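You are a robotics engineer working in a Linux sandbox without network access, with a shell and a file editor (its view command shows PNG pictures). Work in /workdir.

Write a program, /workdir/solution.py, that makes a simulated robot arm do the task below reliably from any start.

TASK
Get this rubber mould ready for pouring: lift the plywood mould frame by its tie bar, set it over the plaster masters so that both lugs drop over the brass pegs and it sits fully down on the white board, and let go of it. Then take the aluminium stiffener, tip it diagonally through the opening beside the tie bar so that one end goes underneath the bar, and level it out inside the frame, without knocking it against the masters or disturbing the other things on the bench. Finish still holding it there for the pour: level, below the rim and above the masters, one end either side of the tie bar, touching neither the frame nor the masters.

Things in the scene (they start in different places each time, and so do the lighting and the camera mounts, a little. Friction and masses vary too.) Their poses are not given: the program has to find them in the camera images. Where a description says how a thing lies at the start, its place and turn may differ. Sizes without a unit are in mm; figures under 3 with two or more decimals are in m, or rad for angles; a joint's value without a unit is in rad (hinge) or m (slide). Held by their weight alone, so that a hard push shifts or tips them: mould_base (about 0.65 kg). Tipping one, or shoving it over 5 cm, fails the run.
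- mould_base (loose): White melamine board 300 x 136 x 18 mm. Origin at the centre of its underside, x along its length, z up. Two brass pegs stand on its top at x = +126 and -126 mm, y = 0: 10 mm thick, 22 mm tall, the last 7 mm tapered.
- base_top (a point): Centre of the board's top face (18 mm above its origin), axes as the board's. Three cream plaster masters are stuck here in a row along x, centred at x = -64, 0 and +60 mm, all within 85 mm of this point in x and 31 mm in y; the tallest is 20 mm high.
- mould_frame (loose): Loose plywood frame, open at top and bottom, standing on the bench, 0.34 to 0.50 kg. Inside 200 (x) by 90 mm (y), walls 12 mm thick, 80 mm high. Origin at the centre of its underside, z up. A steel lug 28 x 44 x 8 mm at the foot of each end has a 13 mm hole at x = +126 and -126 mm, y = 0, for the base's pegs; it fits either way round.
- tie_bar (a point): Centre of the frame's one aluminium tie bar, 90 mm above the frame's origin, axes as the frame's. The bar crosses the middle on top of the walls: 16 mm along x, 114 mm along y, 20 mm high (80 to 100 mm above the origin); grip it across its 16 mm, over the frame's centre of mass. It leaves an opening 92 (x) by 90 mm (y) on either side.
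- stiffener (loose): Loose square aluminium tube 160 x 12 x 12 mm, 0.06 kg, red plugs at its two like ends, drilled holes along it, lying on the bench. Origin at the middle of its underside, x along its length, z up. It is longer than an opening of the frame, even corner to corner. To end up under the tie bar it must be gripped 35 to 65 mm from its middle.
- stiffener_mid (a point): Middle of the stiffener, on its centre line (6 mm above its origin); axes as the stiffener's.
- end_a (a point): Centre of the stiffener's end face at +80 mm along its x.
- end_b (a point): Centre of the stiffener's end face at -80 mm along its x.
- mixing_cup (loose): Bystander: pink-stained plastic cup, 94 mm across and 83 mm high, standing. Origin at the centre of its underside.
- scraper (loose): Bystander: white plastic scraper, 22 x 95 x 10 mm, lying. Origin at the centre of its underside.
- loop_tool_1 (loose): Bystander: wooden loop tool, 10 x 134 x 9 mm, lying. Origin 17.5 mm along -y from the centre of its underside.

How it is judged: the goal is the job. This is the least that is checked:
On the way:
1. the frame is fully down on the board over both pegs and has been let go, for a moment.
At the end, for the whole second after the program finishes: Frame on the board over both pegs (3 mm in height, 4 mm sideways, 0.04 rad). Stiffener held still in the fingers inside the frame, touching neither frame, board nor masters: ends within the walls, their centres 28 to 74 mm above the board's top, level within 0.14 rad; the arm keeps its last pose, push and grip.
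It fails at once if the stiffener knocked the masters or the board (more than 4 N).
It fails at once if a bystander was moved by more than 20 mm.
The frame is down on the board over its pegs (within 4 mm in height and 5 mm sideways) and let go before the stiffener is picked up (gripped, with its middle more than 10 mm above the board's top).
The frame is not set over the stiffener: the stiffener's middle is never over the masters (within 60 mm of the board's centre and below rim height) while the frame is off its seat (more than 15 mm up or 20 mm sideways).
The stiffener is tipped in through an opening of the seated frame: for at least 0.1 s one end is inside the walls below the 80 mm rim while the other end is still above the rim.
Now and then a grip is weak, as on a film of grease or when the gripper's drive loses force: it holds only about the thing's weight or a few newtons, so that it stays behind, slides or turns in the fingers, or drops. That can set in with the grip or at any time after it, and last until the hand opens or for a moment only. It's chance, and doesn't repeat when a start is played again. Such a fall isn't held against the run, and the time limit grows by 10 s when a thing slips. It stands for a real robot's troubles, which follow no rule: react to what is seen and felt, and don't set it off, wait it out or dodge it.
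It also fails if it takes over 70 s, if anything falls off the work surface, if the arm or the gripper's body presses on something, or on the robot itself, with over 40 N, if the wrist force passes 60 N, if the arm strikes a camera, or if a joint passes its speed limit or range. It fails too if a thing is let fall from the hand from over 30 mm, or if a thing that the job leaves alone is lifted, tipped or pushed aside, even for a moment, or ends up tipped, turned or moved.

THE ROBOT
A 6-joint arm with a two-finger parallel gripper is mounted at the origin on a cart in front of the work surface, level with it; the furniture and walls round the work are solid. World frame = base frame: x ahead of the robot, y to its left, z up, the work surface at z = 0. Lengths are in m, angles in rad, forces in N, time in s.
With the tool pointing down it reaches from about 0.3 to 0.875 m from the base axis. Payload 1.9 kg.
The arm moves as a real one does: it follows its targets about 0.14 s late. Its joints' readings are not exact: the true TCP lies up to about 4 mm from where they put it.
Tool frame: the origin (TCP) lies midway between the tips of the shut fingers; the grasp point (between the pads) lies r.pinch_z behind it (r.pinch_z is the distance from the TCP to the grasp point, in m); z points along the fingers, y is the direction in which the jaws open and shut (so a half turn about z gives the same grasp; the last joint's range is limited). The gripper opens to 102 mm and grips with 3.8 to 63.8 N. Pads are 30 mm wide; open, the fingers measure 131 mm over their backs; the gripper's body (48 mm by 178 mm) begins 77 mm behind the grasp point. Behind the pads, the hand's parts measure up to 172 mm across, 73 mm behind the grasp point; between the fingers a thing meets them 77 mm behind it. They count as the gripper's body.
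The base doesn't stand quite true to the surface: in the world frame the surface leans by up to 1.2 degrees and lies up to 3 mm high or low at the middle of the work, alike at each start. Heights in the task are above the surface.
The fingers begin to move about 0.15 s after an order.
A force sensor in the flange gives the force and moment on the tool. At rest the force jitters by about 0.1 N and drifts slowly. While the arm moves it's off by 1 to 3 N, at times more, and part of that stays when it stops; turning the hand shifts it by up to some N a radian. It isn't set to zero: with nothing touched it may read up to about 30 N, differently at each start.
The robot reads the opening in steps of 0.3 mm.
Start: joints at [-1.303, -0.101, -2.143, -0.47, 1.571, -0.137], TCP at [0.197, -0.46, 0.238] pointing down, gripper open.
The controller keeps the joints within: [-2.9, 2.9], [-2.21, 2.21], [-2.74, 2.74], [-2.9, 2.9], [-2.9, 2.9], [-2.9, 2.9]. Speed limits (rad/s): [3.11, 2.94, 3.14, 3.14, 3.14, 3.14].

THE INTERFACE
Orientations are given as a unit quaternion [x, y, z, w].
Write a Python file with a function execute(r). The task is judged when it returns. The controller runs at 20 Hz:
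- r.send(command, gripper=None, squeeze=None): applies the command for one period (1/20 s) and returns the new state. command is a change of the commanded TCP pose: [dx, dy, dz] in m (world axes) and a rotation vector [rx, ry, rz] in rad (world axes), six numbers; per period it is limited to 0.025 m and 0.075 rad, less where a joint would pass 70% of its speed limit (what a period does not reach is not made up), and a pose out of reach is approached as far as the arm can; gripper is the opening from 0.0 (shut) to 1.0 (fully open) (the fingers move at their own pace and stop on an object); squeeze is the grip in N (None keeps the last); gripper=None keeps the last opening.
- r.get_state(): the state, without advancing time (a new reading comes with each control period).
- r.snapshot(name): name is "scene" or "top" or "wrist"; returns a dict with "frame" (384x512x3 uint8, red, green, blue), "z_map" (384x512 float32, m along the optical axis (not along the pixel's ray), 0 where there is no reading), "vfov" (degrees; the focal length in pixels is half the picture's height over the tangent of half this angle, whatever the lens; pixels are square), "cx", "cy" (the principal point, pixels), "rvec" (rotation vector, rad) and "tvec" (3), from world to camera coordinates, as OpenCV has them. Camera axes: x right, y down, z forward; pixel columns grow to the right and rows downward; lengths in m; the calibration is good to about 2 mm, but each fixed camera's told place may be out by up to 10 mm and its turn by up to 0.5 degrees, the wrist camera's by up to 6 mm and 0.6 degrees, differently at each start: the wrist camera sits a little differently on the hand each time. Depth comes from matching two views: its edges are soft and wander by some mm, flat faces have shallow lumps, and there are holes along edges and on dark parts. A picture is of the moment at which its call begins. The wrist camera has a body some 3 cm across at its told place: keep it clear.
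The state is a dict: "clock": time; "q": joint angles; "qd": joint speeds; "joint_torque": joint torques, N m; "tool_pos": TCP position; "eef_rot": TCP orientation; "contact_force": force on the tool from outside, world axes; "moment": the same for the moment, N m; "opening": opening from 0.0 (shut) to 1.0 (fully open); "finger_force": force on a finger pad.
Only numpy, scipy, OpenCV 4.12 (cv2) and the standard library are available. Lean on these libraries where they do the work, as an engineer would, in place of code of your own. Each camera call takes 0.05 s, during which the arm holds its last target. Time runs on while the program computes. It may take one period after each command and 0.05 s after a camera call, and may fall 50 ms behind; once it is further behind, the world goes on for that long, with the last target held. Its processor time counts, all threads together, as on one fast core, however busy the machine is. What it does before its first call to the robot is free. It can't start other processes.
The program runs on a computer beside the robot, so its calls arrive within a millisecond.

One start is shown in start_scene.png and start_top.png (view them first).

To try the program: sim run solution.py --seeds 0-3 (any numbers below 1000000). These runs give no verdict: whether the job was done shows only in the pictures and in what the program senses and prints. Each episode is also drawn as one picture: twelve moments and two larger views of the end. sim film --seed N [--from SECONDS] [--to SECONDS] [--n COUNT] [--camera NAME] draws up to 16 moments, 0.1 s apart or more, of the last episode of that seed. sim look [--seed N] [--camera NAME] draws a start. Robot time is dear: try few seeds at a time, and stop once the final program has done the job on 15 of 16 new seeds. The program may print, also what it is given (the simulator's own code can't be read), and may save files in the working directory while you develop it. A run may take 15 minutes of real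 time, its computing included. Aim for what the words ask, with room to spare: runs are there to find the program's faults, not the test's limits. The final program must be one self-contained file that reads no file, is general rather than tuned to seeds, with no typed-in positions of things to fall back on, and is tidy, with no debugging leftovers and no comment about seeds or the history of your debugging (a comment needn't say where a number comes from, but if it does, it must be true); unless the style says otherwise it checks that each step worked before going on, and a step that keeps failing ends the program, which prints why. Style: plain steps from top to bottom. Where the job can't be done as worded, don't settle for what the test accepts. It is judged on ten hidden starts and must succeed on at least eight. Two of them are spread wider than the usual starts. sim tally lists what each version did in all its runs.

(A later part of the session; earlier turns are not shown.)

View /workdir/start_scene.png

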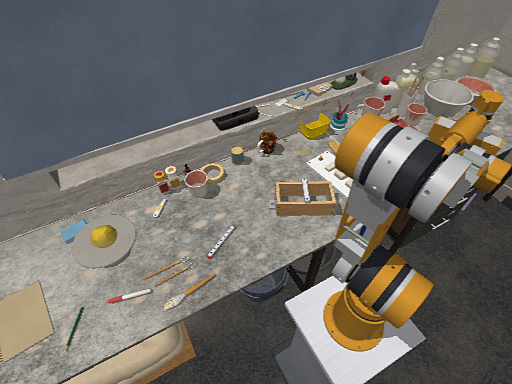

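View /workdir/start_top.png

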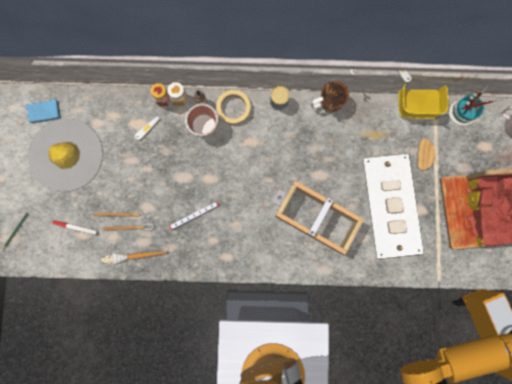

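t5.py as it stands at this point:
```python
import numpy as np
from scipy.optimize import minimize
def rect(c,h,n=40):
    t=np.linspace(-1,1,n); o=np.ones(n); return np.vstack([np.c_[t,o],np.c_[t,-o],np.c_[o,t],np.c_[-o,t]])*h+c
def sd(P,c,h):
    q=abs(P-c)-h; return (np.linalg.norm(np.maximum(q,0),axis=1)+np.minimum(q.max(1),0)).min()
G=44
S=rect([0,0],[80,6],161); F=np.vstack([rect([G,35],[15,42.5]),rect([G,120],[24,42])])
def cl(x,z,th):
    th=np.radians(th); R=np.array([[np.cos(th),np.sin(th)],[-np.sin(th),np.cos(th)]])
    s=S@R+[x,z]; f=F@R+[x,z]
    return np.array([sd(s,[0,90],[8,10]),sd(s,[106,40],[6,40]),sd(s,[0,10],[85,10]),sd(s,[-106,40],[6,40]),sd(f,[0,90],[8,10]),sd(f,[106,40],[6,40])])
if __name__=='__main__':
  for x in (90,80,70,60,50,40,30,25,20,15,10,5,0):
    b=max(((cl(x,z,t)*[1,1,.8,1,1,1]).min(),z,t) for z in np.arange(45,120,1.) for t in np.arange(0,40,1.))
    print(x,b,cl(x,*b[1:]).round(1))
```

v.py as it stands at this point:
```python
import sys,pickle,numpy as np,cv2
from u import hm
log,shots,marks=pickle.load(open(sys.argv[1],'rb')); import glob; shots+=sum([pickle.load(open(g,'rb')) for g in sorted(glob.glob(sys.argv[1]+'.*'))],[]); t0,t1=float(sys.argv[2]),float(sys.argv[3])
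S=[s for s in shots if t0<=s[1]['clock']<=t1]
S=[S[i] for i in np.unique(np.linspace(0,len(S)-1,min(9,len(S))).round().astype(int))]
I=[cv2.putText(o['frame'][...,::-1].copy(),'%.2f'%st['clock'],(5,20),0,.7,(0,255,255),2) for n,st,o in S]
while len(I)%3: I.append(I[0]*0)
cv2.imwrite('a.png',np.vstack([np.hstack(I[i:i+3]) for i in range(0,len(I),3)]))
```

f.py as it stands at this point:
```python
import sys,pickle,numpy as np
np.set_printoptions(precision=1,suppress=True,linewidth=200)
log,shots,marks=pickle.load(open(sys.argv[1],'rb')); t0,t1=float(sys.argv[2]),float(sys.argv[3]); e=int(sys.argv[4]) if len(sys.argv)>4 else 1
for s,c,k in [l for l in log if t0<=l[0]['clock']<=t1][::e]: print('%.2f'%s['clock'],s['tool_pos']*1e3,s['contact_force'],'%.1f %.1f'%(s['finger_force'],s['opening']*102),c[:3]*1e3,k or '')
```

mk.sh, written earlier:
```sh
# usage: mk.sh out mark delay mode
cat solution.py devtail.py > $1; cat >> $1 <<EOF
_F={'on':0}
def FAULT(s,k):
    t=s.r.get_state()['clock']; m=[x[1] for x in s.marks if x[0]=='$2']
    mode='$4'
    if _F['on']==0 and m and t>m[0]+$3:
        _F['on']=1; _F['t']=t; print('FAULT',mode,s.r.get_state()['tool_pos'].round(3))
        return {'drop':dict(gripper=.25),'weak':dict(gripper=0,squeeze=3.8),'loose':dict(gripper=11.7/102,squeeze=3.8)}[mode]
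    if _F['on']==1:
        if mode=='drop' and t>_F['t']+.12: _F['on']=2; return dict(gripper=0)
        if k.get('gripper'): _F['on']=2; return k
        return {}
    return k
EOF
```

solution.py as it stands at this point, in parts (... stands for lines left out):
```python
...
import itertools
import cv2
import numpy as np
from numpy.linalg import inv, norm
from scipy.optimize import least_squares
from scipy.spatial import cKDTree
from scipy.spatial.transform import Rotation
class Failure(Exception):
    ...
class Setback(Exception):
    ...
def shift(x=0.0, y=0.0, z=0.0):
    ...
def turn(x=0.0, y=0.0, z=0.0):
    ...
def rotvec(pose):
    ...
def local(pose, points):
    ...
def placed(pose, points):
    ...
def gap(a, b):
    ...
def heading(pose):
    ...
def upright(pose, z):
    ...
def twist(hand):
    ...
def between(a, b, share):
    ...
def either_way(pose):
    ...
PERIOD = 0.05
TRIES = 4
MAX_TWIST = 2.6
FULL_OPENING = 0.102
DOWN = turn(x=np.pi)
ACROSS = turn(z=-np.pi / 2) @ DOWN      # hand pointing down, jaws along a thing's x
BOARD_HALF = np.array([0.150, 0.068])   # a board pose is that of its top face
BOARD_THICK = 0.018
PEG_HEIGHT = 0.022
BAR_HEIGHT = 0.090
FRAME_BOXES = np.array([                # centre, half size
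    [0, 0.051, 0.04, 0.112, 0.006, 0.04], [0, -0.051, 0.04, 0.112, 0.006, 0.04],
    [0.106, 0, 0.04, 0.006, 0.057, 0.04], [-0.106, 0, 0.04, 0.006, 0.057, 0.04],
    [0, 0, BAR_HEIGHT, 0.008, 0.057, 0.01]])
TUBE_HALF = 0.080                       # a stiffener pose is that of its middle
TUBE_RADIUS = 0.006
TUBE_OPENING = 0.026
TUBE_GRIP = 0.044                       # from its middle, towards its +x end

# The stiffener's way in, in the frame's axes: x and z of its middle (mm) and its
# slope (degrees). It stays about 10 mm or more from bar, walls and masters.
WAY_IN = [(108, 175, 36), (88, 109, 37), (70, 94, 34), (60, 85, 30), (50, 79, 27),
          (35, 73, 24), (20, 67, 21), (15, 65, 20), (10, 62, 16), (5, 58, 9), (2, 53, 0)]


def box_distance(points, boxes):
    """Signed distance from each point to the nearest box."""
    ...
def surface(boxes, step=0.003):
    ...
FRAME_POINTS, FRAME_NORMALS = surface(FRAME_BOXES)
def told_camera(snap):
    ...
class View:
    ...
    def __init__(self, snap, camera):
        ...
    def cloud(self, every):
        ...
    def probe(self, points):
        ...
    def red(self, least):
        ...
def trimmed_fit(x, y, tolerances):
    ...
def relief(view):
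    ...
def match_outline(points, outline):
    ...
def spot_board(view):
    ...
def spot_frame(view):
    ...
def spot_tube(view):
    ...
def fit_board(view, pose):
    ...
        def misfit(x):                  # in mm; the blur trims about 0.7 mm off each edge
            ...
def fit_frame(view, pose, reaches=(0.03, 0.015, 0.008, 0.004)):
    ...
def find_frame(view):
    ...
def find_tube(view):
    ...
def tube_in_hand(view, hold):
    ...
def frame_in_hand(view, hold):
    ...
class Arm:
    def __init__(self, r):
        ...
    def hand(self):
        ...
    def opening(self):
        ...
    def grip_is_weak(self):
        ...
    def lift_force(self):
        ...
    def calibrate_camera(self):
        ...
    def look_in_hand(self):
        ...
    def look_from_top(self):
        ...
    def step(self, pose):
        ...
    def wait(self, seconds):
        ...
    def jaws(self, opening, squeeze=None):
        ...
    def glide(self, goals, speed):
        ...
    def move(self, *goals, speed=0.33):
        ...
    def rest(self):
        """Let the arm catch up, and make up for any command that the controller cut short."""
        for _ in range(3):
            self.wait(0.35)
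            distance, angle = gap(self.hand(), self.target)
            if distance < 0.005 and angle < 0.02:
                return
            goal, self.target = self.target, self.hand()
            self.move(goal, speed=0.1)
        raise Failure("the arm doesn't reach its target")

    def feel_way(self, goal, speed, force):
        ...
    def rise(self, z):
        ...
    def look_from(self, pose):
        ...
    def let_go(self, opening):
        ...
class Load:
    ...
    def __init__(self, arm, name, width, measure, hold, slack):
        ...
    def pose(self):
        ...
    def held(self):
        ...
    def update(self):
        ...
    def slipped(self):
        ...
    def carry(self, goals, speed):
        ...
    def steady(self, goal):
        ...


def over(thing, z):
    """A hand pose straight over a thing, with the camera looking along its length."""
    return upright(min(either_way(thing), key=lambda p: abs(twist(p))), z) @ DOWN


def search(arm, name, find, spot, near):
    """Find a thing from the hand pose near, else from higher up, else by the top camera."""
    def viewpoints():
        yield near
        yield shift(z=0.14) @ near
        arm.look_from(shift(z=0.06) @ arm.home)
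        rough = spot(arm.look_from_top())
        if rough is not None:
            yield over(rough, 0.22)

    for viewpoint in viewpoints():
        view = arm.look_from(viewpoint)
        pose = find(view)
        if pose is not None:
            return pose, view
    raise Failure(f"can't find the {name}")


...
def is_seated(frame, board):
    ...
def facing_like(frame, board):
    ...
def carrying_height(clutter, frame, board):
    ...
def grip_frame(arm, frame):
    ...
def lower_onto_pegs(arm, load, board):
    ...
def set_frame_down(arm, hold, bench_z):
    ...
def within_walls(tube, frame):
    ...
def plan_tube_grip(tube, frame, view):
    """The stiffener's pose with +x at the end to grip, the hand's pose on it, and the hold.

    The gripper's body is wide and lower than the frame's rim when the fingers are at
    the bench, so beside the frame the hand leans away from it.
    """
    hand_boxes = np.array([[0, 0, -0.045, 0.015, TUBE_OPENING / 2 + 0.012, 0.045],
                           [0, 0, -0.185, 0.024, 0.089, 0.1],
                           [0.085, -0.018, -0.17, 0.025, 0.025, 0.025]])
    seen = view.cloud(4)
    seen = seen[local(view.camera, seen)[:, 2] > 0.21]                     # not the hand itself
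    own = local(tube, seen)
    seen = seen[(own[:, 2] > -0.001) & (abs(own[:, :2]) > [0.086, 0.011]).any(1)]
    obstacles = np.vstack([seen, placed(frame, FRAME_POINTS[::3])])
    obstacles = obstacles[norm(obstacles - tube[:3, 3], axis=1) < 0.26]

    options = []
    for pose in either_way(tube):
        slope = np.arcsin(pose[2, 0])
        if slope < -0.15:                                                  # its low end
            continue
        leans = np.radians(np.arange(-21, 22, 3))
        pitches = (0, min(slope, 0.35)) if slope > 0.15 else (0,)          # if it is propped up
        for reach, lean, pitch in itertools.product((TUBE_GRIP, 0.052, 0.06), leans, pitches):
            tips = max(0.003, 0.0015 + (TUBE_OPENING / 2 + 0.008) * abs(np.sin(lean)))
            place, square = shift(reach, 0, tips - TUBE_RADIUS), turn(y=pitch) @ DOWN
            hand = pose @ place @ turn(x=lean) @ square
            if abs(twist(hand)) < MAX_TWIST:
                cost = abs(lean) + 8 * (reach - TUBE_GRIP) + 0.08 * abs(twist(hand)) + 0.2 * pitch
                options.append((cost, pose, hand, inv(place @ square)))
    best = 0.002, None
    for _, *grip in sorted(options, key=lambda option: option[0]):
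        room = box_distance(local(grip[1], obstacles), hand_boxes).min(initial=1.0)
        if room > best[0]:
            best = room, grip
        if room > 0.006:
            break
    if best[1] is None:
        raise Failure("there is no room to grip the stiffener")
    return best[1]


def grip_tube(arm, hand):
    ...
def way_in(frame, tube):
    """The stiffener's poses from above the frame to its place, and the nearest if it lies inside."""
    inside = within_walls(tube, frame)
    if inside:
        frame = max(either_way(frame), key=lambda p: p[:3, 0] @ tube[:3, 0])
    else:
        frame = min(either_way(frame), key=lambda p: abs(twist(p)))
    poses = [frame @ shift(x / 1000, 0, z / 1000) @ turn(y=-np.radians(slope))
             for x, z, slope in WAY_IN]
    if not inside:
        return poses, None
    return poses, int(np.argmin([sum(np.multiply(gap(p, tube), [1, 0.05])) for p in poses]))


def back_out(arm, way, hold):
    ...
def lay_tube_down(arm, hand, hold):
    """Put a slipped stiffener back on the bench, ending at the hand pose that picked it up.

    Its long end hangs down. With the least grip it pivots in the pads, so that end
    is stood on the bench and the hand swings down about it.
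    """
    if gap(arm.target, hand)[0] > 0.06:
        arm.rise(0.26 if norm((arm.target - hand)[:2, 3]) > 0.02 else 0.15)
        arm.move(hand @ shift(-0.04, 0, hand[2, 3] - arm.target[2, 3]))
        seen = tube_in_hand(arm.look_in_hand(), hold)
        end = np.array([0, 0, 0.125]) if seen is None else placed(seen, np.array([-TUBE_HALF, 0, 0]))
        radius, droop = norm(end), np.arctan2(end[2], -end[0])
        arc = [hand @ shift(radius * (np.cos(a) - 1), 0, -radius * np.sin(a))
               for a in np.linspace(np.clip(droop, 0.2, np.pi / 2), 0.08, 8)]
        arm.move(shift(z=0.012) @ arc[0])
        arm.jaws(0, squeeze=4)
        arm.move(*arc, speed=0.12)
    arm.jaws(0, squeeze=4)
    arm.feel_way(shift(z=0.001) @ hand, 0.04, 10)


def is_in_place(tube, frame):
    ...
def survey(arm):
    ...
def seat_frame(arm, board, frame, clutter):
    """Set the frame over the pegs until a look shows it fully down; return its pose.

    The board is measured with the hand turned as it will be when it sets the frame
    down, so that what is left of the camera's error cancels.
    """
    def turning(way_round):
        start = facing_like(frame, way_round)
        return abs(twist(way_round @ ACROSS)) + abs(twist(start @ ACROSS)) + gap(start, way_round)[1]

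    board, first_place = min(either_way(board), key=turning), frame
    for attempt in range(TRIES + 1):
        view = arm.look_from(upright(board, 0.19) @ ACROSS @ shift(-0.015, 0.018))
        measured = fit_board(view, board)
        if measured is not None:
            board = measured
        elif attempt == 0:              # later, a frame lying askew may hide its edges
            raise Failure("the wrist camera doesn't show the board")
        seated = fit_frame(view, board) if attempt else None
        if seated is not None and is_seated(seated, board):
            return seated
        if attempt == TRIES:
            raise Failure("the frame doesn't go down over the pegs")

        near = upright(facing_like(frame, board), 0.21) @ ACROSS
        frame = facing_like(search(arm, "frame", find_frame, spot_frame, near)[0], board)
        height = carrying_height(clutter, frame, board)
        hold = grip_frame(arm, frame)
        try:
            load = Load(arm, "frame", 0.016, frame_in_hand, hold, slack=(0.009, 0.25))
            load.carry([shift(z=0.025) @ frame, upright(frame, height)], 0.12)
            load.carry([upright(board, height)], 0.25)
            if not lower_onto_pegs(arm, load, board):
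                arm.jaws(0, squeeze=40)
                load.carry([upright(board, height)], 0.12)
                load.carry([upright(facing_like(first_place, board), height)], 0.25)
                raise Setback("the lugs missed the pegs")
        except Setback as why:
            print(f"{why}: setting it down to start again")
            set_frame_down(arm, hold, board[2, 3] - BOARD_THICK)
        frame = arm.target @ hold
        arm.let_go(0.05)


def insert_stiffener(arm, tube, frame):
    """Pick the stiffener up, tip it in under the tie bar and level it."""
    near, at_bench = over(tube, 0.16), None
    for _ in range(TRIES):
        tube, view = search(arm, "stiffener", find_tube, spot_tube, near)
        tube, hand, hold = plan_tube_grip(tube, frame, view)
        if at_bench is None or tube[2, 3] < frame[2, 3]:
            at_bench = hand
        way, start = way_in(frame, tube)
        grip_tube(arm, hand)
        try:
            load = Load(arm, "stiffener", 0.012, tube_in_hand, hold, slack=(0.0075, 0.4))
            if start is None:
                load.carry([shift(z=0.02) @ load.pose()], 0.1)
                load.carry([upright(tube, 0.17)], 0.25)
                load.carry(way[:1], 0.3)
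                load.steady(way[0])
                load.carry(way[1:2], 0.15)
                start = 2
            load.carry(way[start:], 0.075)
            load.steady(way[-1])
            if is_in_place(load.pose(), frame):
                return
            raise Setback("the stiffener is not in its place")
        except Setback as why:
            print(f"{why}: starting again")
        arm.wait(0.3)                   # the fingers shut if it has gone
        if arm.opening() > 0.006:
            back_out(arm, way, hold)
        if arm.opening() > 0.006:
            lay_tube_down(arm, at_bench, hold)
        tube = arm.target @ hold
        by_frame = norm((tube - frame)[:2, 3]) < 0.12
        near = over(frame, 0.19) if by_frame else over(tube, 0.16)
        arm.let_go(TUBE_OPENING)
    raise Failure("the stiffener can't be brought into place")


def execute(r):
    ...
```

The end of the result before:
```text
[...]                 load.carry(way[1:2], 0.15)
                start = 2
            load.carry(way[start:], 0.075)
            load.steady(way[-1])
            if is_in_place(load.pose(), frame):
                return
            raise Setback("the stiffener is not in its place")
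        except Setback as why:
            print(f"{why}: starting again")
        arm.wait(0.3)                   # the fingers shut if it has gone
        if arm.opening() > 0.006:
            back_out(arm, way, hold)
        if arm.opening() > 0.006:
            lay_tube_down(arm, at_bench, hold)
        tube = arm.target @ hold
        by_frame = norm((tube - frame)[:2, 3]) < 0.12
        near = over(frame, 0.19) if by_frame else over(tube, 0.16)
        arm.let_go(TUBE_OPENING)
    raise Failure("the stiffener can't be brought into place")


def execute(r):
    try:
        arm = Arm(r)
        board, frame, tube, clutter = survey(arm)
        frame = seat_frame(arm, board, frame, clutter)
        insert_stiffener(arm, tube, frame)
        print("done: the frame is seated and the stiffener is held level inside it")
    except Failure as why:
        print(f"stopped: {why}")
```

```bash
cd /workdir; python3 - <<'E'
exec(open('ed.py').read())
rep('''        for _ in range(3):
            self.wait(0.35)
            distance, angle = gap(self.hand(), self.target)
            if distance < 0.005 and angle < 0.02:
                return
''','''        for _ in range(3):
            for _ in range(3):
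                self.wait(0.35)
                distance, angle = gap(self.hand(), self.target)
                if distance < 0.004 and angle < 0.02:
                    return
''')
rep('''            if start is None:
                load.carry([shift(z=0.02) @ load.pose()], 0.1)
''','''            load.carry([shift(z=0.012) @ load.pose()], 0.1)
            if start is None:
''')
rep('''"""The stiffener's poses from above the frame to its place, and the nearest if it lies inside."""''','''"""The stiffener's poses on its way in and, if it lies inside, the index of the nearest."""''')
rep('''        end = np.array([0, 0, 0.125]) if seen is None else placed(seen, np.array([-TUBE_HALF, 0, 0]))
''','''        end = [0, 0, TUBE_HALF + TUBE_GRIP] if seen is None else (seen @ shift(-TUBE_HALF))[:3, 3]
''')
rep('''    def turning(way_round):
        start = facing_like(frame, way_round)
        return abs(twist(way_round @ ACROSS)) + abs(twist(start @ ACROSS)) + gap(start, way_round)[1]
''','''    def turning(end):
        start = facing_like(frame, end)
        return abs(twist(start @ ACROSS)) + gap(start, end)[1] + abs(twist(end @ ACROSS))
''')
rep('''    hand_boxes = np.array([[0, 0, -0.045, 0.015, TUBE_OPENING / 2 + 0.012, 0.045],
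                           [0, 0, -0.185, 0.024, 0.089, 0.1],
                           [0.085, -0.018, -0.17, 0.025, 0.025, 0.025]])
''','')
rep("hand_boxes","HAND_BOXES")
rep('''
# The stiffener's way in''','''HAND_BOXES = np.array([                 # fingers, body and camera, in the hand's axes
    [0, 0, -0.045, 0.015, TUBE_OPENING / 2 + 0.012, 0.045],
    [0, 0, -0.185, 0.024, 0.089, 0.1], [0.085, -0.018, -0.17, 0.025, 0.025, 0.025]])

# The stiffener's way in''')
rep('''            if start is None:
''','''            if start is None:           # it isn't inside the frame yet
''')
save()
from t5 import cl
import numpy as np, solution as S
W=np.array(S.WAY_IN,float); print(np.min([cl(*(a+(b-a)*u)) for a,b in zip(W,W[1:]) for u in np.linspace(0,1,15)],0))
E
cat solution.py devtail.py > fa.py; cat >> fa.py <<'E'
_fb=fit_board;_ft=find_tube;_S={'b':0,'t':0}
def fit_board(v,p):
    o=_fb(v,p); _S['b']+=1
    return o@shift(0,.010) if _S['b']==1 else o
def find_tube(v):
    _S['t']+=1
    return None if _S['t']<3 else _ft(v)
E
sh mk.sh fb.py grip_tube 9.0 drop; sim run fa.py --seeds 16; sim run fb.py --seeds 17,18
```

```text
[10.43368374  9.77601751 12.00023281 22.         19.47488176 12.88314588]
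seed 16: ran (59.58 s, 0.58 s of it while the program computed)
  peaks (forces smoothed over 0.04 s; joint_speed as a share of its limit): {'wrist_N': 17.38, 'joint_speed': 0.3}
  printed:
    [3.6] fit_board [593.1   4.5  21.3  -0.3  -0.2  -3.4]
    [5.5] find_frame [ 504.3 -230.1    4.5   -0.3   -0.3  -18.4]
    [5.5] carrying_height 0.07248734038436652
    [7.4] grip_frame 
    [12.2] lower_onto_pegs (np.False_, '[ 2.6 -0.7 20.6 -0.3 -0.1 -0. ]', '[ -0.    0.5  77.3 179.9  -0.5 -89.9]')
    [14.6] the lugs missed the pegs: setting it down to start again
    [17.1] set_frame_down None
    [20.4] fit_board [592.5  -5.5  21.3  -0.3  -0.2  -3.5]
    [22.4] find_frame [ 500.9 -232.7    4.4   -0.3   -0.3  -18.1]
    [22.4] carrying_height 0.07248734038436652
    [24.3] grip_frame 
    [30.4] lower_onto_pegs (np.True_, '[ 0.4 -0.2 -0.1 -0.1 -0.  -0.1]', '[ -0.2   0.   77.3 179.9  -0.2 -89.9]')
    [32.7] fit_board [592.5  -5.7  21.4  -0.1  -0.2  -3.5]
    [32.7] is_seated (np.True_, '[ 0.1  0.3 -0.2 -0.2 -0.  -0.2]')
    [35.5] find_tube None
    [37.0] find_tube None
    [45.8] find_tube [ 564.8  255.     7.4   -0.     0.3 -172.4]
    [45.8] plan_tube_grip [44.  0. -3. -0.  0.  0.] twist -0.27
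    [49.3] grip_tube 
    [58.2] is_in_place (np.True_, '[ 1.9 -0.2 53.2 -0.  -0.   0. ]')
    [58.2] done: the frame is seated and the stiffener is held level inside it
    [58.2] d/run_15513746.pkl weak [] ff 50.0 open 11.7 qmax [1.3  0.77 2.35 1.78 1.6  1.55]
seed 16 drawn, picture: /workdir/pics/film_32_16.png
1 run
seed 17: ran (44.82 s, 0.42 s of it while the program computed)
  peaks (forces smoothed over 0.04 s; joint_speed as a share of its limit): {'wrist_N': 6.89, 'joint_speed': 0.63}
  printed:
    [4.1] fit_board [ 436.9 -348.1   22.7    0.7    0.6  176.9]
    [6.4] find_frame [ 483.5 -108.5    3.1   -0.    -1.   -57. ]
    [6.4] carrying_height 0.06666403164526355
    [8.3] grip_frame 
    [14.8] lower_onto_pegs (np.True_, '[-0.7  0.6  0.2 -0.   0.  -0.1]', '[ -0.3  -0.2  77.3 180.   -0.  -89.7]')
    [17.1] fit_board [ 437.  -348.    22.6    0.7    0.6  176.9]
    [17.1] is_seated (np.True_, '[-0.7  0.4 -0.2 -0.2  0.  -0. ]')
    [21.1] find_tube [530.2 206.2   7.2   0.    0.6 145.2]
    [21.1] plan_tube_grip [44. -0. -3. -0.  0. -0.] twist -0.92
    [24.4] grip_tube 
    [30.2] FAULT drop [ 0.573 -0.355  0.197]
    [30.4] the stiffener has slipped too far in the fingers: starting again
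    [33.3] find_tube None
    [34.7] find_tube [ 515.3 -355.2   87.1   -0.7   49.3  176.8]
    [34.7] plan_tube_grip [52. -0. -3. -0.  0.  0.] twist 0.52
    [38.5] grip_tube 
    [43.4] is_in_place (np.True_, '[ -2.    0.2  53.3  -0.   -0.1 180. ]')
    [43.4] done: the frame is seated and the stiffener is held level inside it
    [43.5] d/run_15560186.pkl weak [(30.37, 0.0), (30.47, 0.0), (30.52, 0.0)] ff 50.0 open 11.7 qmax [1.3  0.9  2.35 2.07 2.2  2.33]
seed 18: ran (37.42 s, 0.47 s of it while the program computed)
  peaks (forces smoothed over 0.04 s; joint_speed as a share of its limit): {'wrist_N': 6.19, 'joint_speed': 0.45}
  printed:
    [3.6] fit_board [589.9 -19.7  22.1  -0.4  -0.4  -9.7]
    [5.9] find_frame [ 430.7 -316.4    5.4   -0.7   -0.1   12.5]
    [5.9] carrying_height 0.06608939274004492
    [7.8] grip_frame 
    [14.5] lower_onto_pegs (np.True_, '[ 0.5  0.  -0.7 -0.  -0.  -0.1]', '[  -1.    -0.2   77.9 -179.9   -0.   -89.6]')
    [16.8] fit_board [589.7 -19.9  22.2  -0.3  -0.4  -9.6]
    [16.8] is_seated (np.True_, '[ 0.7 -0.1 -0.5 -0.1  0.  -0.2]')
    [19.0] find_tube [545.3 224.6   8.1  -0.    0.6 151.2]
    [19.0] plan_tube_grip [44. -0. -3. -0.  0. -0.] twist -0.84
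    [22.2] grip_tube 
    [28.1] FAULT drop [ 0.693 -0.037  0.136]
    [28.3] the stiffener has slipped too far in the fingers: starting again
    [31.1] find_tube None
    [32.5] find_tube None
    [36.0] stopped: can't find the stiffener
    [36.0] d/run_15553741.pkl weak [(28.28, 0.0), (28.38, 0.0), (28.43, 0.0)] ff 0.0 open 101.9 qmax [1.3  0.76 2.33 1.79 1.57 1.64]
seed 17 drawn, picture: /workdir/pics/film_34_17.png
seed 18 drawn, picture: /workdir/pics/film_34_18.png
2 run
```

```bash
cd /workdir; python3 v.py d/run_15553741.pkl 28.2 40; cp a.png b.png; python3 v.py d/run_15560186.pkl 33 41; python3 f.py d/run_15560186.pkl 37.5 43.5 4
```

View /workdir/b.png

View /workdir/a.png

```text
37.52 [ 546.  -357.7  130.8] [15.4  0.5 -6.3] 0.0 26.0 [ 0.6 -0.  -0.5] 
37.72 [ 548.4 -357.4  127.8] [15.  -0.1 -6.4] 0.0 26.0 [ 0.6 -0.  -0.5] 
37.92 [ 550.8 -357.2  125.3] [15.2 -0.  -6.3] 0.0 26.0 [ 0.1 -0.  -0.1] 
38.12 [ 551.5 -357.3  124.9] [14.7  0.4 -6.6] 0.0 26.0 [0. 0. 0.] 
38.32 [ 551.5 -357.3  124.9] [14.8  0.4 -6.4] 0.0 19.7 [0.  0.  0.2] 
38.52 [ 551.6 -357.4  125.5] [14.6  0.5 -7.4] 50.0 11.7 [0.  0.  0.1] 
38.77 [ 551.5 -357.4  127.7] [14.8  0.5 -8.2] 50.0 11.7 [ 0.  -0.1  3. ] 
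39.02 [ 552.1 -358.   139.8] [15.7 -0.1 -7.4] 50.0 11.7 [-0.  0.  0.] 
39.22 [ 551.3 -357.7  137.3] [15.6  0.3 -6.9] 50.0 11.7 [-0.   0.1  0.2] 
39.47 [ 551.5 -357.3  138.5] [15.9  0.3 -7.6] 50.0 11.7 [-0.   0.2  0.3] 
39.72 [ 552.  -356.4  141.5] [14.8  0.  -6.8] 50.0 11.7 [-0.   0.2  0.3] 
39.92 [ 551.4 -355.7  140.5] [14.9  0.5 -7.8] 50.0 11.7 [-0.   0.3  0.4] 
40.17 [ 551.2 -354.4  142.2] [14.5  0.4 -7.6] 50.0 11.7 [-0.4  0.3 -0.2] 
40.42 [ 548.8 -353.1  140.9] [14.3 -0.4 -6. ] 50.0 11.7 [-1.5  0.1 -2.3] 
40.62 [ 542.4 -353.6  130.3] [14.4 -0.3 -6. ] 50.0 11.7 [-2.2  0.1 -2.1] 
40.87 [ 533.6 -353.1  122.6] [15.   0.6 -7. ] 50.0 11.7 [-2.8  0.1 -1.8] 
41.12 [ 521.9 -351.8  115.3] [14.7  0.3 -6.8] 50.0 11.7 [-2.8  0.1 -1.8] 
41.32 [ 511.3 -351.7  108.3] [14.1  0.4 -5.6] 50.0 11.7 [-2.8  0.1 -1.7] 
41.57 [ 500.  -351.7  100. ] [13.4 -0.3 -6.4] 50.0 11.7 [-1.1  0.  -1.7] 
41.82 [ 496.2 -351.7   93.8] [13.9  1.5 -5.2] 50.0 11.7 [-0.6  0.  -1.5] 
42.02 [ 493.6 -351.6   87.8] [14.1  0.7 -6.3] 50.0 11.7 [-0.4  0.  -1.3] 
42.27 [ 492.2 -351.4   82.4] [14.1  0.1 -5.7] 50.0 11.7 [-0.2  0.  -1.1] 
42.52 [ 492.  -351.5   78.9] [13.6  0.4 -5.3] 50.0 11.7 [-0.2  0.  -0.8] 
42.72 [ 491.5 -351.3   75.4] [13.  -0.  -5.7] 50.0 11.7 [-0.1  0.  -0.5] 
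42.97 [ 491.2 -351.1   73.2] [13.3 -0.1 -5.7] 50.0 11.7 [-0.   0.  -0.2] 
43.17 [ 491.2 -351.2   72.7] [13.4  0.2 -5.3] 50.0 11.7 [0. 0. 0.] 
43.37 [ 491.1 -351.2   72.6] [13.3  0.3 -5.3] 50.0 11.7 [0. 0. 0.]
```

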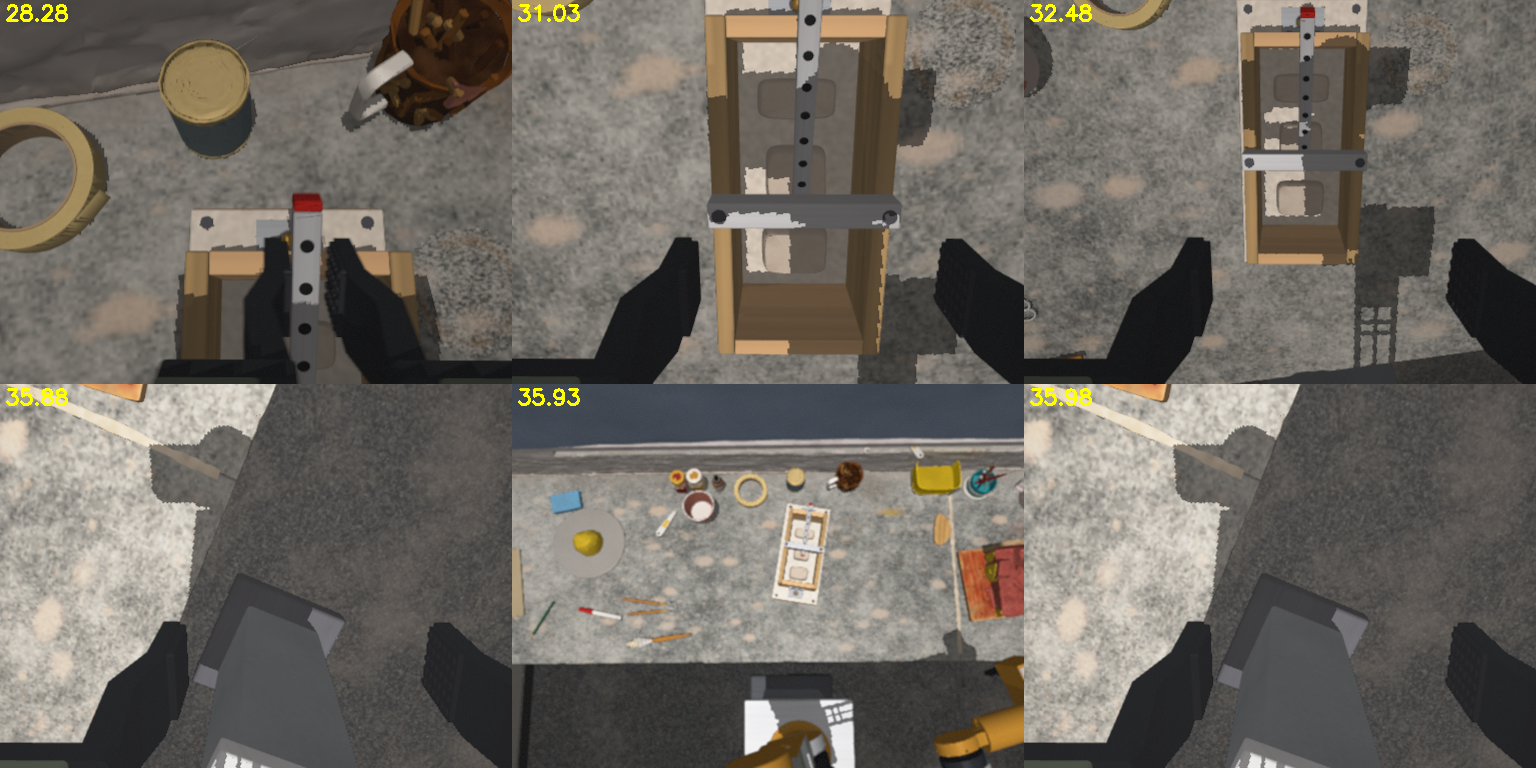

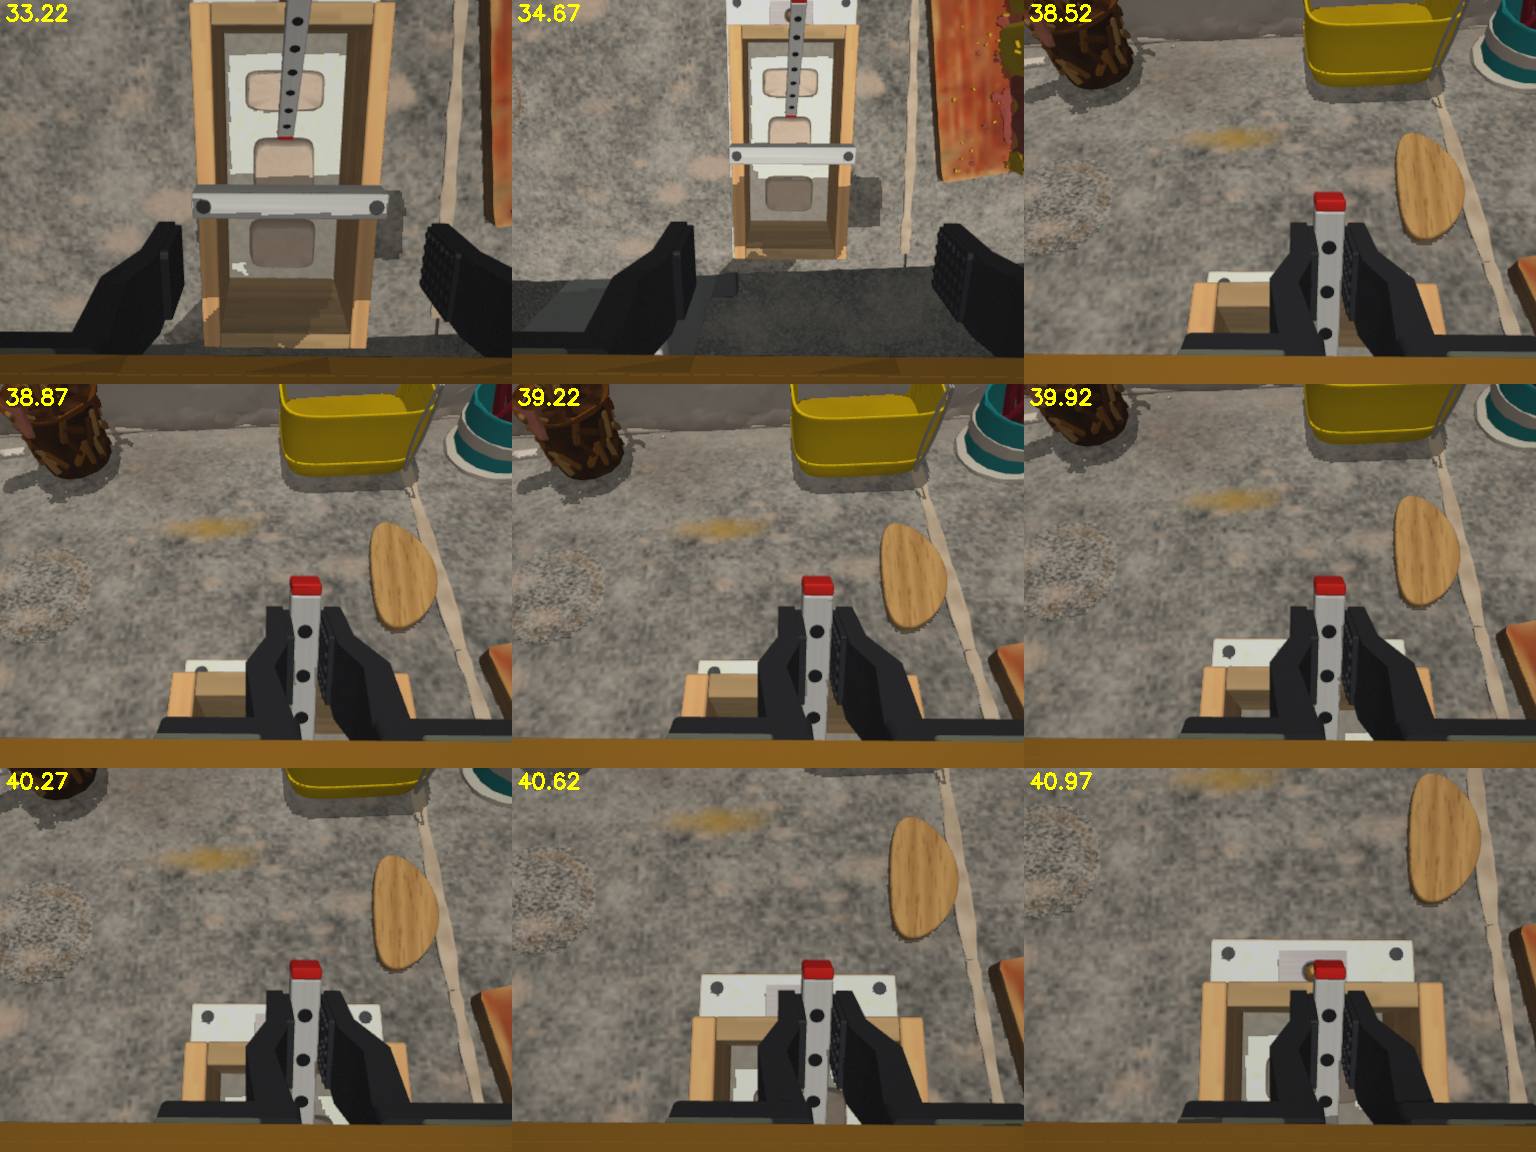

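```bash
cd /workdir; python3 - <<'E'
exec(open('ed.py').read())
rep('''def search(arm, name, find, spot, near):
    """Find a thing from the hand pose near, else from higher up, else by the top camera."""
    def viewpoints():
        yield near
        yield shift(z=0.14) @ near
''','''def search(arm, name, find, spot, near):
    """Find a thing from the hand pose near, else from higher and further back, else from on top."""
    def viewpoints():
        yield near
        yield near @ shift(-0.075, 0, -0.14)
''')
rep('''        by_frame = norm((tube - frame)[:2, 3]) < 0.12
        near = over(frame, 0.19) if by_frame else over(tube, 0.16)
''','''        if norm((tube - frame)[:2, 3]) < 0.13:
            near = over(frame, 0.19) @ shift(0.075)     # from here the camera sees under the bar
        else:
            near = over(tube, 0.16)
''')
save()
E
awk 'length>100{print FILENAME": "FNR": "length}' solution.py; sh mk.sh fb.py grip_tube 9.0 drop; sim run fb.py --seeds 18;  sh mk.sh fb.py grip_tube 10.6 drop; sim run fb.py --seeds 18
```

```text
seed 18: ran (38.79 s, 0.44 s of it while the program computed)
  peaks (forces smoothed over 0.04 s; joint_speed as a share of its limit): {'wrist_N': 6.19, 'joint_speed': 0.52}
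  printed:
    [3.6] fit_board [589.9 -19.7  22.1  -0.4  -0.4  -9.7]
    [5.9] find_frame [ 430.7 -316.4    5.4   -0.7   -0.1   12.5]
    [5.9] carrying_height 0.06608939274004492
    [7.8] grip_frame 
    [14.5] lower_onto_pegs (np.True_, '[ 0.5  0.  -0.7 -0.  -0.  -0.1]', '[  -1.    -0.2   77.9 -179.9   -0.   -89.6]')
    [16.8] fit_board [589.7 -19.9  22.2  -0.3  -0.4  -9.6]
    [16.8] is_seated (np.True_, '[ 0.7 -0.1 -0.5 -0.1  0.  -0.2]')
    [19.0] find_tube [545.3 224.6   8.1  -0.    0.6 151.2]
    [19.0] plan_tube_grip [44. -0. -3. -0.  0. -0.] twist -0.84
    [22.2] grip_tube 
    [28.1] FAULT drop [ 0.693 -0.037  0.136]
    [28.3] the stiffener has slipped too far in the fingers: starting again
    [31.0] find_tube [646.  -30.2  85.3   0.   29.2 171.2]
    [31.0] plan_tube_grip [60.   0.  -3.  -0.  20.1 -0. ] twist -0.10
    [34.0] grip_tube 
    [37.4] is_in_place (np.True_, '[ 2.  -0.1 53.5 -0.  -0.1  0. ]')
    [37.4] done: the frame is seated and the stiffener is held level inside it
    [37.5] d/run_15620657.pkl weak [(28.28, 0.0), (28.38, 0.0), (28.43, 0.0)] ff 50.0 open 11.7 qmax [1.3  0.76 2.33 1.79 1.57 1.64]
seed 18 drawn, picture: /workdir/pics/film_35_18.png
1 run
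seed 18: ran (40.86 s, 0.41 s of it while the program computed)
  peaks (forces smoothed over 0.04 s; joint_speed as a share of its limit): {'wrist_N': 6.22, 'joint_speed': 0.32}
  printed:
    [3.6] fit_board [590.  -19.6  22.1  -0.4  -0.4  -9.7]
    [5.9] find_frame [ 430.7 -316.7    5.4   -0.7   -0.1   12.5]
    [5.9] carrying_height 0.0661186149365921
    [7.8] grip_frame 
    [14.5] lower_onto_pegs (np.True_, '[ 0.4 -0.1 -0.7 -0.1 -0.  -0.1]', '[  -1.2   -0.2   77.9 -179.9   -0.   -89.6]')
    [16.8] fit_board [589.7 -19.8  22.2  -0.3  -0.4  -9.6]
    [16.8] is_seated (np.True_, '[ 0.6 -0.  -0.5 -0.1  0.  -0.1]')
    [19.0] find_tube [545.3 224.6   8.1  -0.    0.6 151.2]
    [19.0] plan_tube_grip [44.  0. -3. -0.  0. -0.] twist -0.84
    [22.2] grip_tube 
    [29.7] FAULT drop [ 0.638 -0.028  0.086]
    [30.0] the stiffener has slipped too far in the fingers: starting again
    [32.8] find_tube None
    [34.3] find_tube [602.7 -19.3  48.6  -0.   -0.6 164. ]
    [34.3] plan_tube_grip [44.  0. -3. -0.  0. -0.] twist -0.23
    [37.9] grip_tube 
    [38.7] the stiffener moved 1 mm, 0.00 rad in the fingers
    [39.5] is_in_place (np.True_, '[ 2.2 -0.1 53.7 -0.  -0.1  0. ]')
    [39.5] done: the frame is seated and the stiffener is held level inside it
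    [39.5] d/run_15661571.pkl weak [(29.91, 0.0), (30.01, 0.0), (30.06, 0.0)] ff 50.0 open 11.7 qmax [1.3  0.76 2.33 1.79 1.57 1.64]
seed 18 drawn, picture: /workdir/pics/film_36_18.png
1 run
```

```bash
cd /workdir; sed -n 1,135p solution.py; md5sum solution.py; sim run solution.py --seeds 100-107
```

```text
"""Seat the mould frame on its pegs, then hold the stiffener inside it.

Poses are 4x4 matrices, lengths in m. The top camera says roughly where things
are; everything precise is fitted to the wrist camera's depth. The steps of the
job are in execute(), at the end.
"""
import itertools

import cv2
import numpy as np
from numpy.linalg import inv, norm
from scipy.optimize import least_squares
from scipy.spatial import cKDTree
from scipy.spatial.transform import Rotation


class Failure(Exception):
    """The job can't go on."""


class Setback(Exception):
    """A step didn't work and is to be tried again."""


# ---------------------------------------------------------------- poses

def shift(x=0.0, y=0.0, z=0.0):
    pose = np.eye(4)
    pose[:3, 3] = x, y, z
    return pose


def turn(x=0.0, y=0.0, z=0.0):
    pose = np.eye(4)
    pose[:3, :3] = Rotation.from_rotvec([x, y, z]).as_matrix()
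    return pose


def rotvec(pose):
    return Rotation.from_matrix(pose[:3, :3]).as_rotvec()


def local(pose, points):
    return (points - pose[:3, 3]) @ pose[:3, :3]


def placed(pose, points):
    return points @ pose[:3, :3].T + pose[:3, 3]


def gap(a, b):
    """Distance and angle between two poses."""
    return norm(a[:3, 3] - b[:3, 3]), norm(rotvec(inv(a) @ b))


def heading(pose):
    return np.arctan2(pose[1, 0], pose[0, 0])


def upright(pose, z):
    """The pose's place and heading, level and at height z."""
    return shift(*pose[:2, 3], z) @ turn(z=heading(pose))


def twist(hand):
    """The hand's heading from straight away from the base: about the last joint's angle."""
    angle = heading(hand) - np.arctan2(hand[1, 3], hand[0, 3])
    return (angle + np.pi) % (2 * np.pi) - np.pi


def between(a, b, share):
    """A hand pose on the way from a to b that never winds the last joint through its stop."""
    yaw_a, yaw_b = (np.arctan2(p[1, 3], p[0, 3]) + twist(p) for p in (a, b))
    lean_a, lean_b = turn(z=-yaw_a) @ a, turn(z=-yaw_b) @ b
    pose = (turn(z=yaw_a + share * (yaw_b - yaw_a)) @ lean_a
            @ turn(*share * rotvec(inv(lean_a) @ lean_b)))
    pose[:3, 3] = a[:3, 3] + share * (b[:3, 3] - a[:3, 3])
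    return pose


def either_way(pose):
    return pose, pose @ turn(z=np.pi)


# ---------------------------------------------------------------- sizes

PERIOD = 0.05
TRIES = 4
MAX_TWIST = 2.6
FULL_OPENING = 0.102
DOWN = turn(x=np.pi)
ACROSS = turn(z=-np.pi / 2) @ DOWN      # hand pointing down, jaws along a thing's x

BOARD_HALF = np.array([0.150, 0.068])   # a board pose is that of its top face
BOARD_THICK = 0.018
PEG_HEIGHT = 0.022
BAR_HEIGHT = 0.090
FRAME_BOXES = np.array([                # centre, half size
    [0, 0.051, 0.04, 0.112, 0.006, 0.04], [0, -0.051, 0.04, 0.112, 0.006, 0.04],
    [0.106, 0, 0.04, 0.006, 0.057, 0.04], [-0.106, 0, 0.04, 0.006, 0.057, 0.04],
    [0, 0, BAR_HEIGHT, 0.008, 0.057, 0.01]])
TUBE_HALF = 0.080                       # a stiffener pose is that of its middle
TUBE_RADIUS = 0.006
TUBE_OPENING = 0.026
TUBE_GRIP = 0.044                       # from its middle, towards its +x end
HAND_BOXES = np.array([                 # fingers, body and camera, in the hand's axes
    [0, 0, -0.045, 0.015, TUBE_OPENING / 2 + 0.012, 0.045],
    [0, 0, -0.185, 0.024, 0.089, 0.1], [0.085, -0.018, -0.17, 0.025, 0.025, 0.025]])

# The stiffener's way in, in the frame's axes: x and z of its middle (mm) and its
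# slope (degrees). It stays about 10 mm or more from bar, walls and masters.
WAY_IN = [(108, 175, 36), (88, 109, 37), (70, 94, 34), (60, 85, 30), (50, 79, 27),
          (35, 73, 24), (20, 67, 21), (15, 65, 20), (10, 62, 16), (5, 58, 9), (2, 53, 0)]


def box_distance(points, boxes):
    """Signed distance from each point to the nearest box."""
    q = abs(points[:, None] - boxes[:, :3]) - boxes[:, 3:]
    return (norm(np.maximum(q, 0), axis=-1) + np.minimum(q.max(-1), 0)).min(1)


def surface(boxes, step=0.003):
    """Points and normals covering the outside of a set of boxes."""
    points, normals = [], []
    for box, axis, side in itertools.product(boxes, range(3), (-1, 1)):
        ticks = [np.linspace(-h + 0.001, h - 0.001, int(2 * h / step) + 1) for h in box[3:]]
        ticks[axis] = [side * box[3 + axis]]
        face = np.stack(np.meshgrid(*ticks), -1).reshape(-1, 3) + box[:3]
        normal = side * np.eye(3)[axis]
        face = face[box_distance(face + 0.0005 * normal, boxes) > 0]
        points.append(face)
        normals.append(np.tile(normal, (len(face), 1)))
    return np.vstack(points), np.vstack(normals)


aa72c329a89fad99ddb0d1d80cea8b06  solution.py
seed 100: ran (37.19 s, 0.34 s of it while the program computed)
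  peaks (forces smoothed over 0.04 s; joint_speed as a share of its limit): {'wrist_N': 5.89, 'joint_speed': 0.36}
  printed:
    the frame moved 6 mm, 0.00 rad in the fingers
    done: the frame is seated and the stiffener is held level inside it
seed 101: ran (33.7 s, 0.35 s of it while the program computed)
  peaks (forces smoothed over 0.04 s; joint_speed as a share of its limit): {'wrist_N': 4.79, 'joint_speed': 0.45}
  printed:
    done: the frame is seated and the stiffener is held level inside it
seed 102: ran (40.18 s, 0.42 s of it while the program computed)
  peaks (forces smoothed over 0.04 s; joint_speed as a share of its limit): {'wrist_N': 6.85, 'joint_speed': 0.34}
  printed:
    the frame moved 4 mm, 0.00 rad in the fingers
    the grip on the frame doesn't hold: setting it down to start again
    done: the frame is seated and the stiffener is held level inside it
seed 103: ran (32.45 s, 0.35 s of it while the program computed)
  peaks (forces smoothed over 0.04 s; joint_speed as a share of its limit): {'wrist_N': 4.32, 'joint_speed': 0.26}
  printed:
    the frame moved 5 mm, 0.00 rad in the fingers
    done: the frame is seated and the stiffener is held level inside it
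seed 104: ran (32.53 s, 0.33 s of it while the program computed)
  peaks (forces smoothed over 0.04 s; joint_speed as a share of its limit): {'wrist_N': 4.71, 'joint_speed': 0.3}
  printed:
    done: the frame is seated and the stiffener is held level inside it
seed 105: ran (35.8 s, 0.3 s of it while the program computed)
  peaks (forces smoothed over 0.04 s; joint_speed as a share of its limit): {'wrist_N': 5.2, 'joint_speed': 0.37}
  printed:
    done: the frame is seated and the stiffener is held level inside it
seed 106: ran (44.87 s, 0.32 s of it while the program computed)
  peaks (forces smoothed over 0.04 s; joint_speed as a share of its limit): {'wrist_N': 4.64, 'joint_speed': 0.32}
  printed:
    the stiffener moved 6 mm, 0.11 rad in the fingers
    the grip on the stiffener doesn't hold: starting again
    done: the frame is seated and the stiffener is held level inside it
seed 107: ran (35.38 s, 0.33 s of it while the program computed)
  peaks (forces smoothed over 0.04 s; joint_speed as a share of its limit): {'wrist_N': 5.81, 'joint_speed': 0.28}
  printed:
    done: the frame is seated and the stiffener is held level inside it
seed 100 drawn, picture: /workdir/pics/film_44_100.png
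seed 101 drawn, picture: /workdir/pics/film_44_101.png
seed 102 drawn, picture: /workdir/pics/film_44_102.png
seed 103 drawn, picture: /workdir/pics/film_44_103.png
seed 104 drawn, picture: /workdir/pics/film_44_104.png
seed 105 drawn, picture: /workdir/pics/film_44_105.png
seed 106 drawn, picture: /workdir/pics/film_44_106.png
seed 107 drawn, picture: /workdir/pics/film_44_107.png
8 run
```

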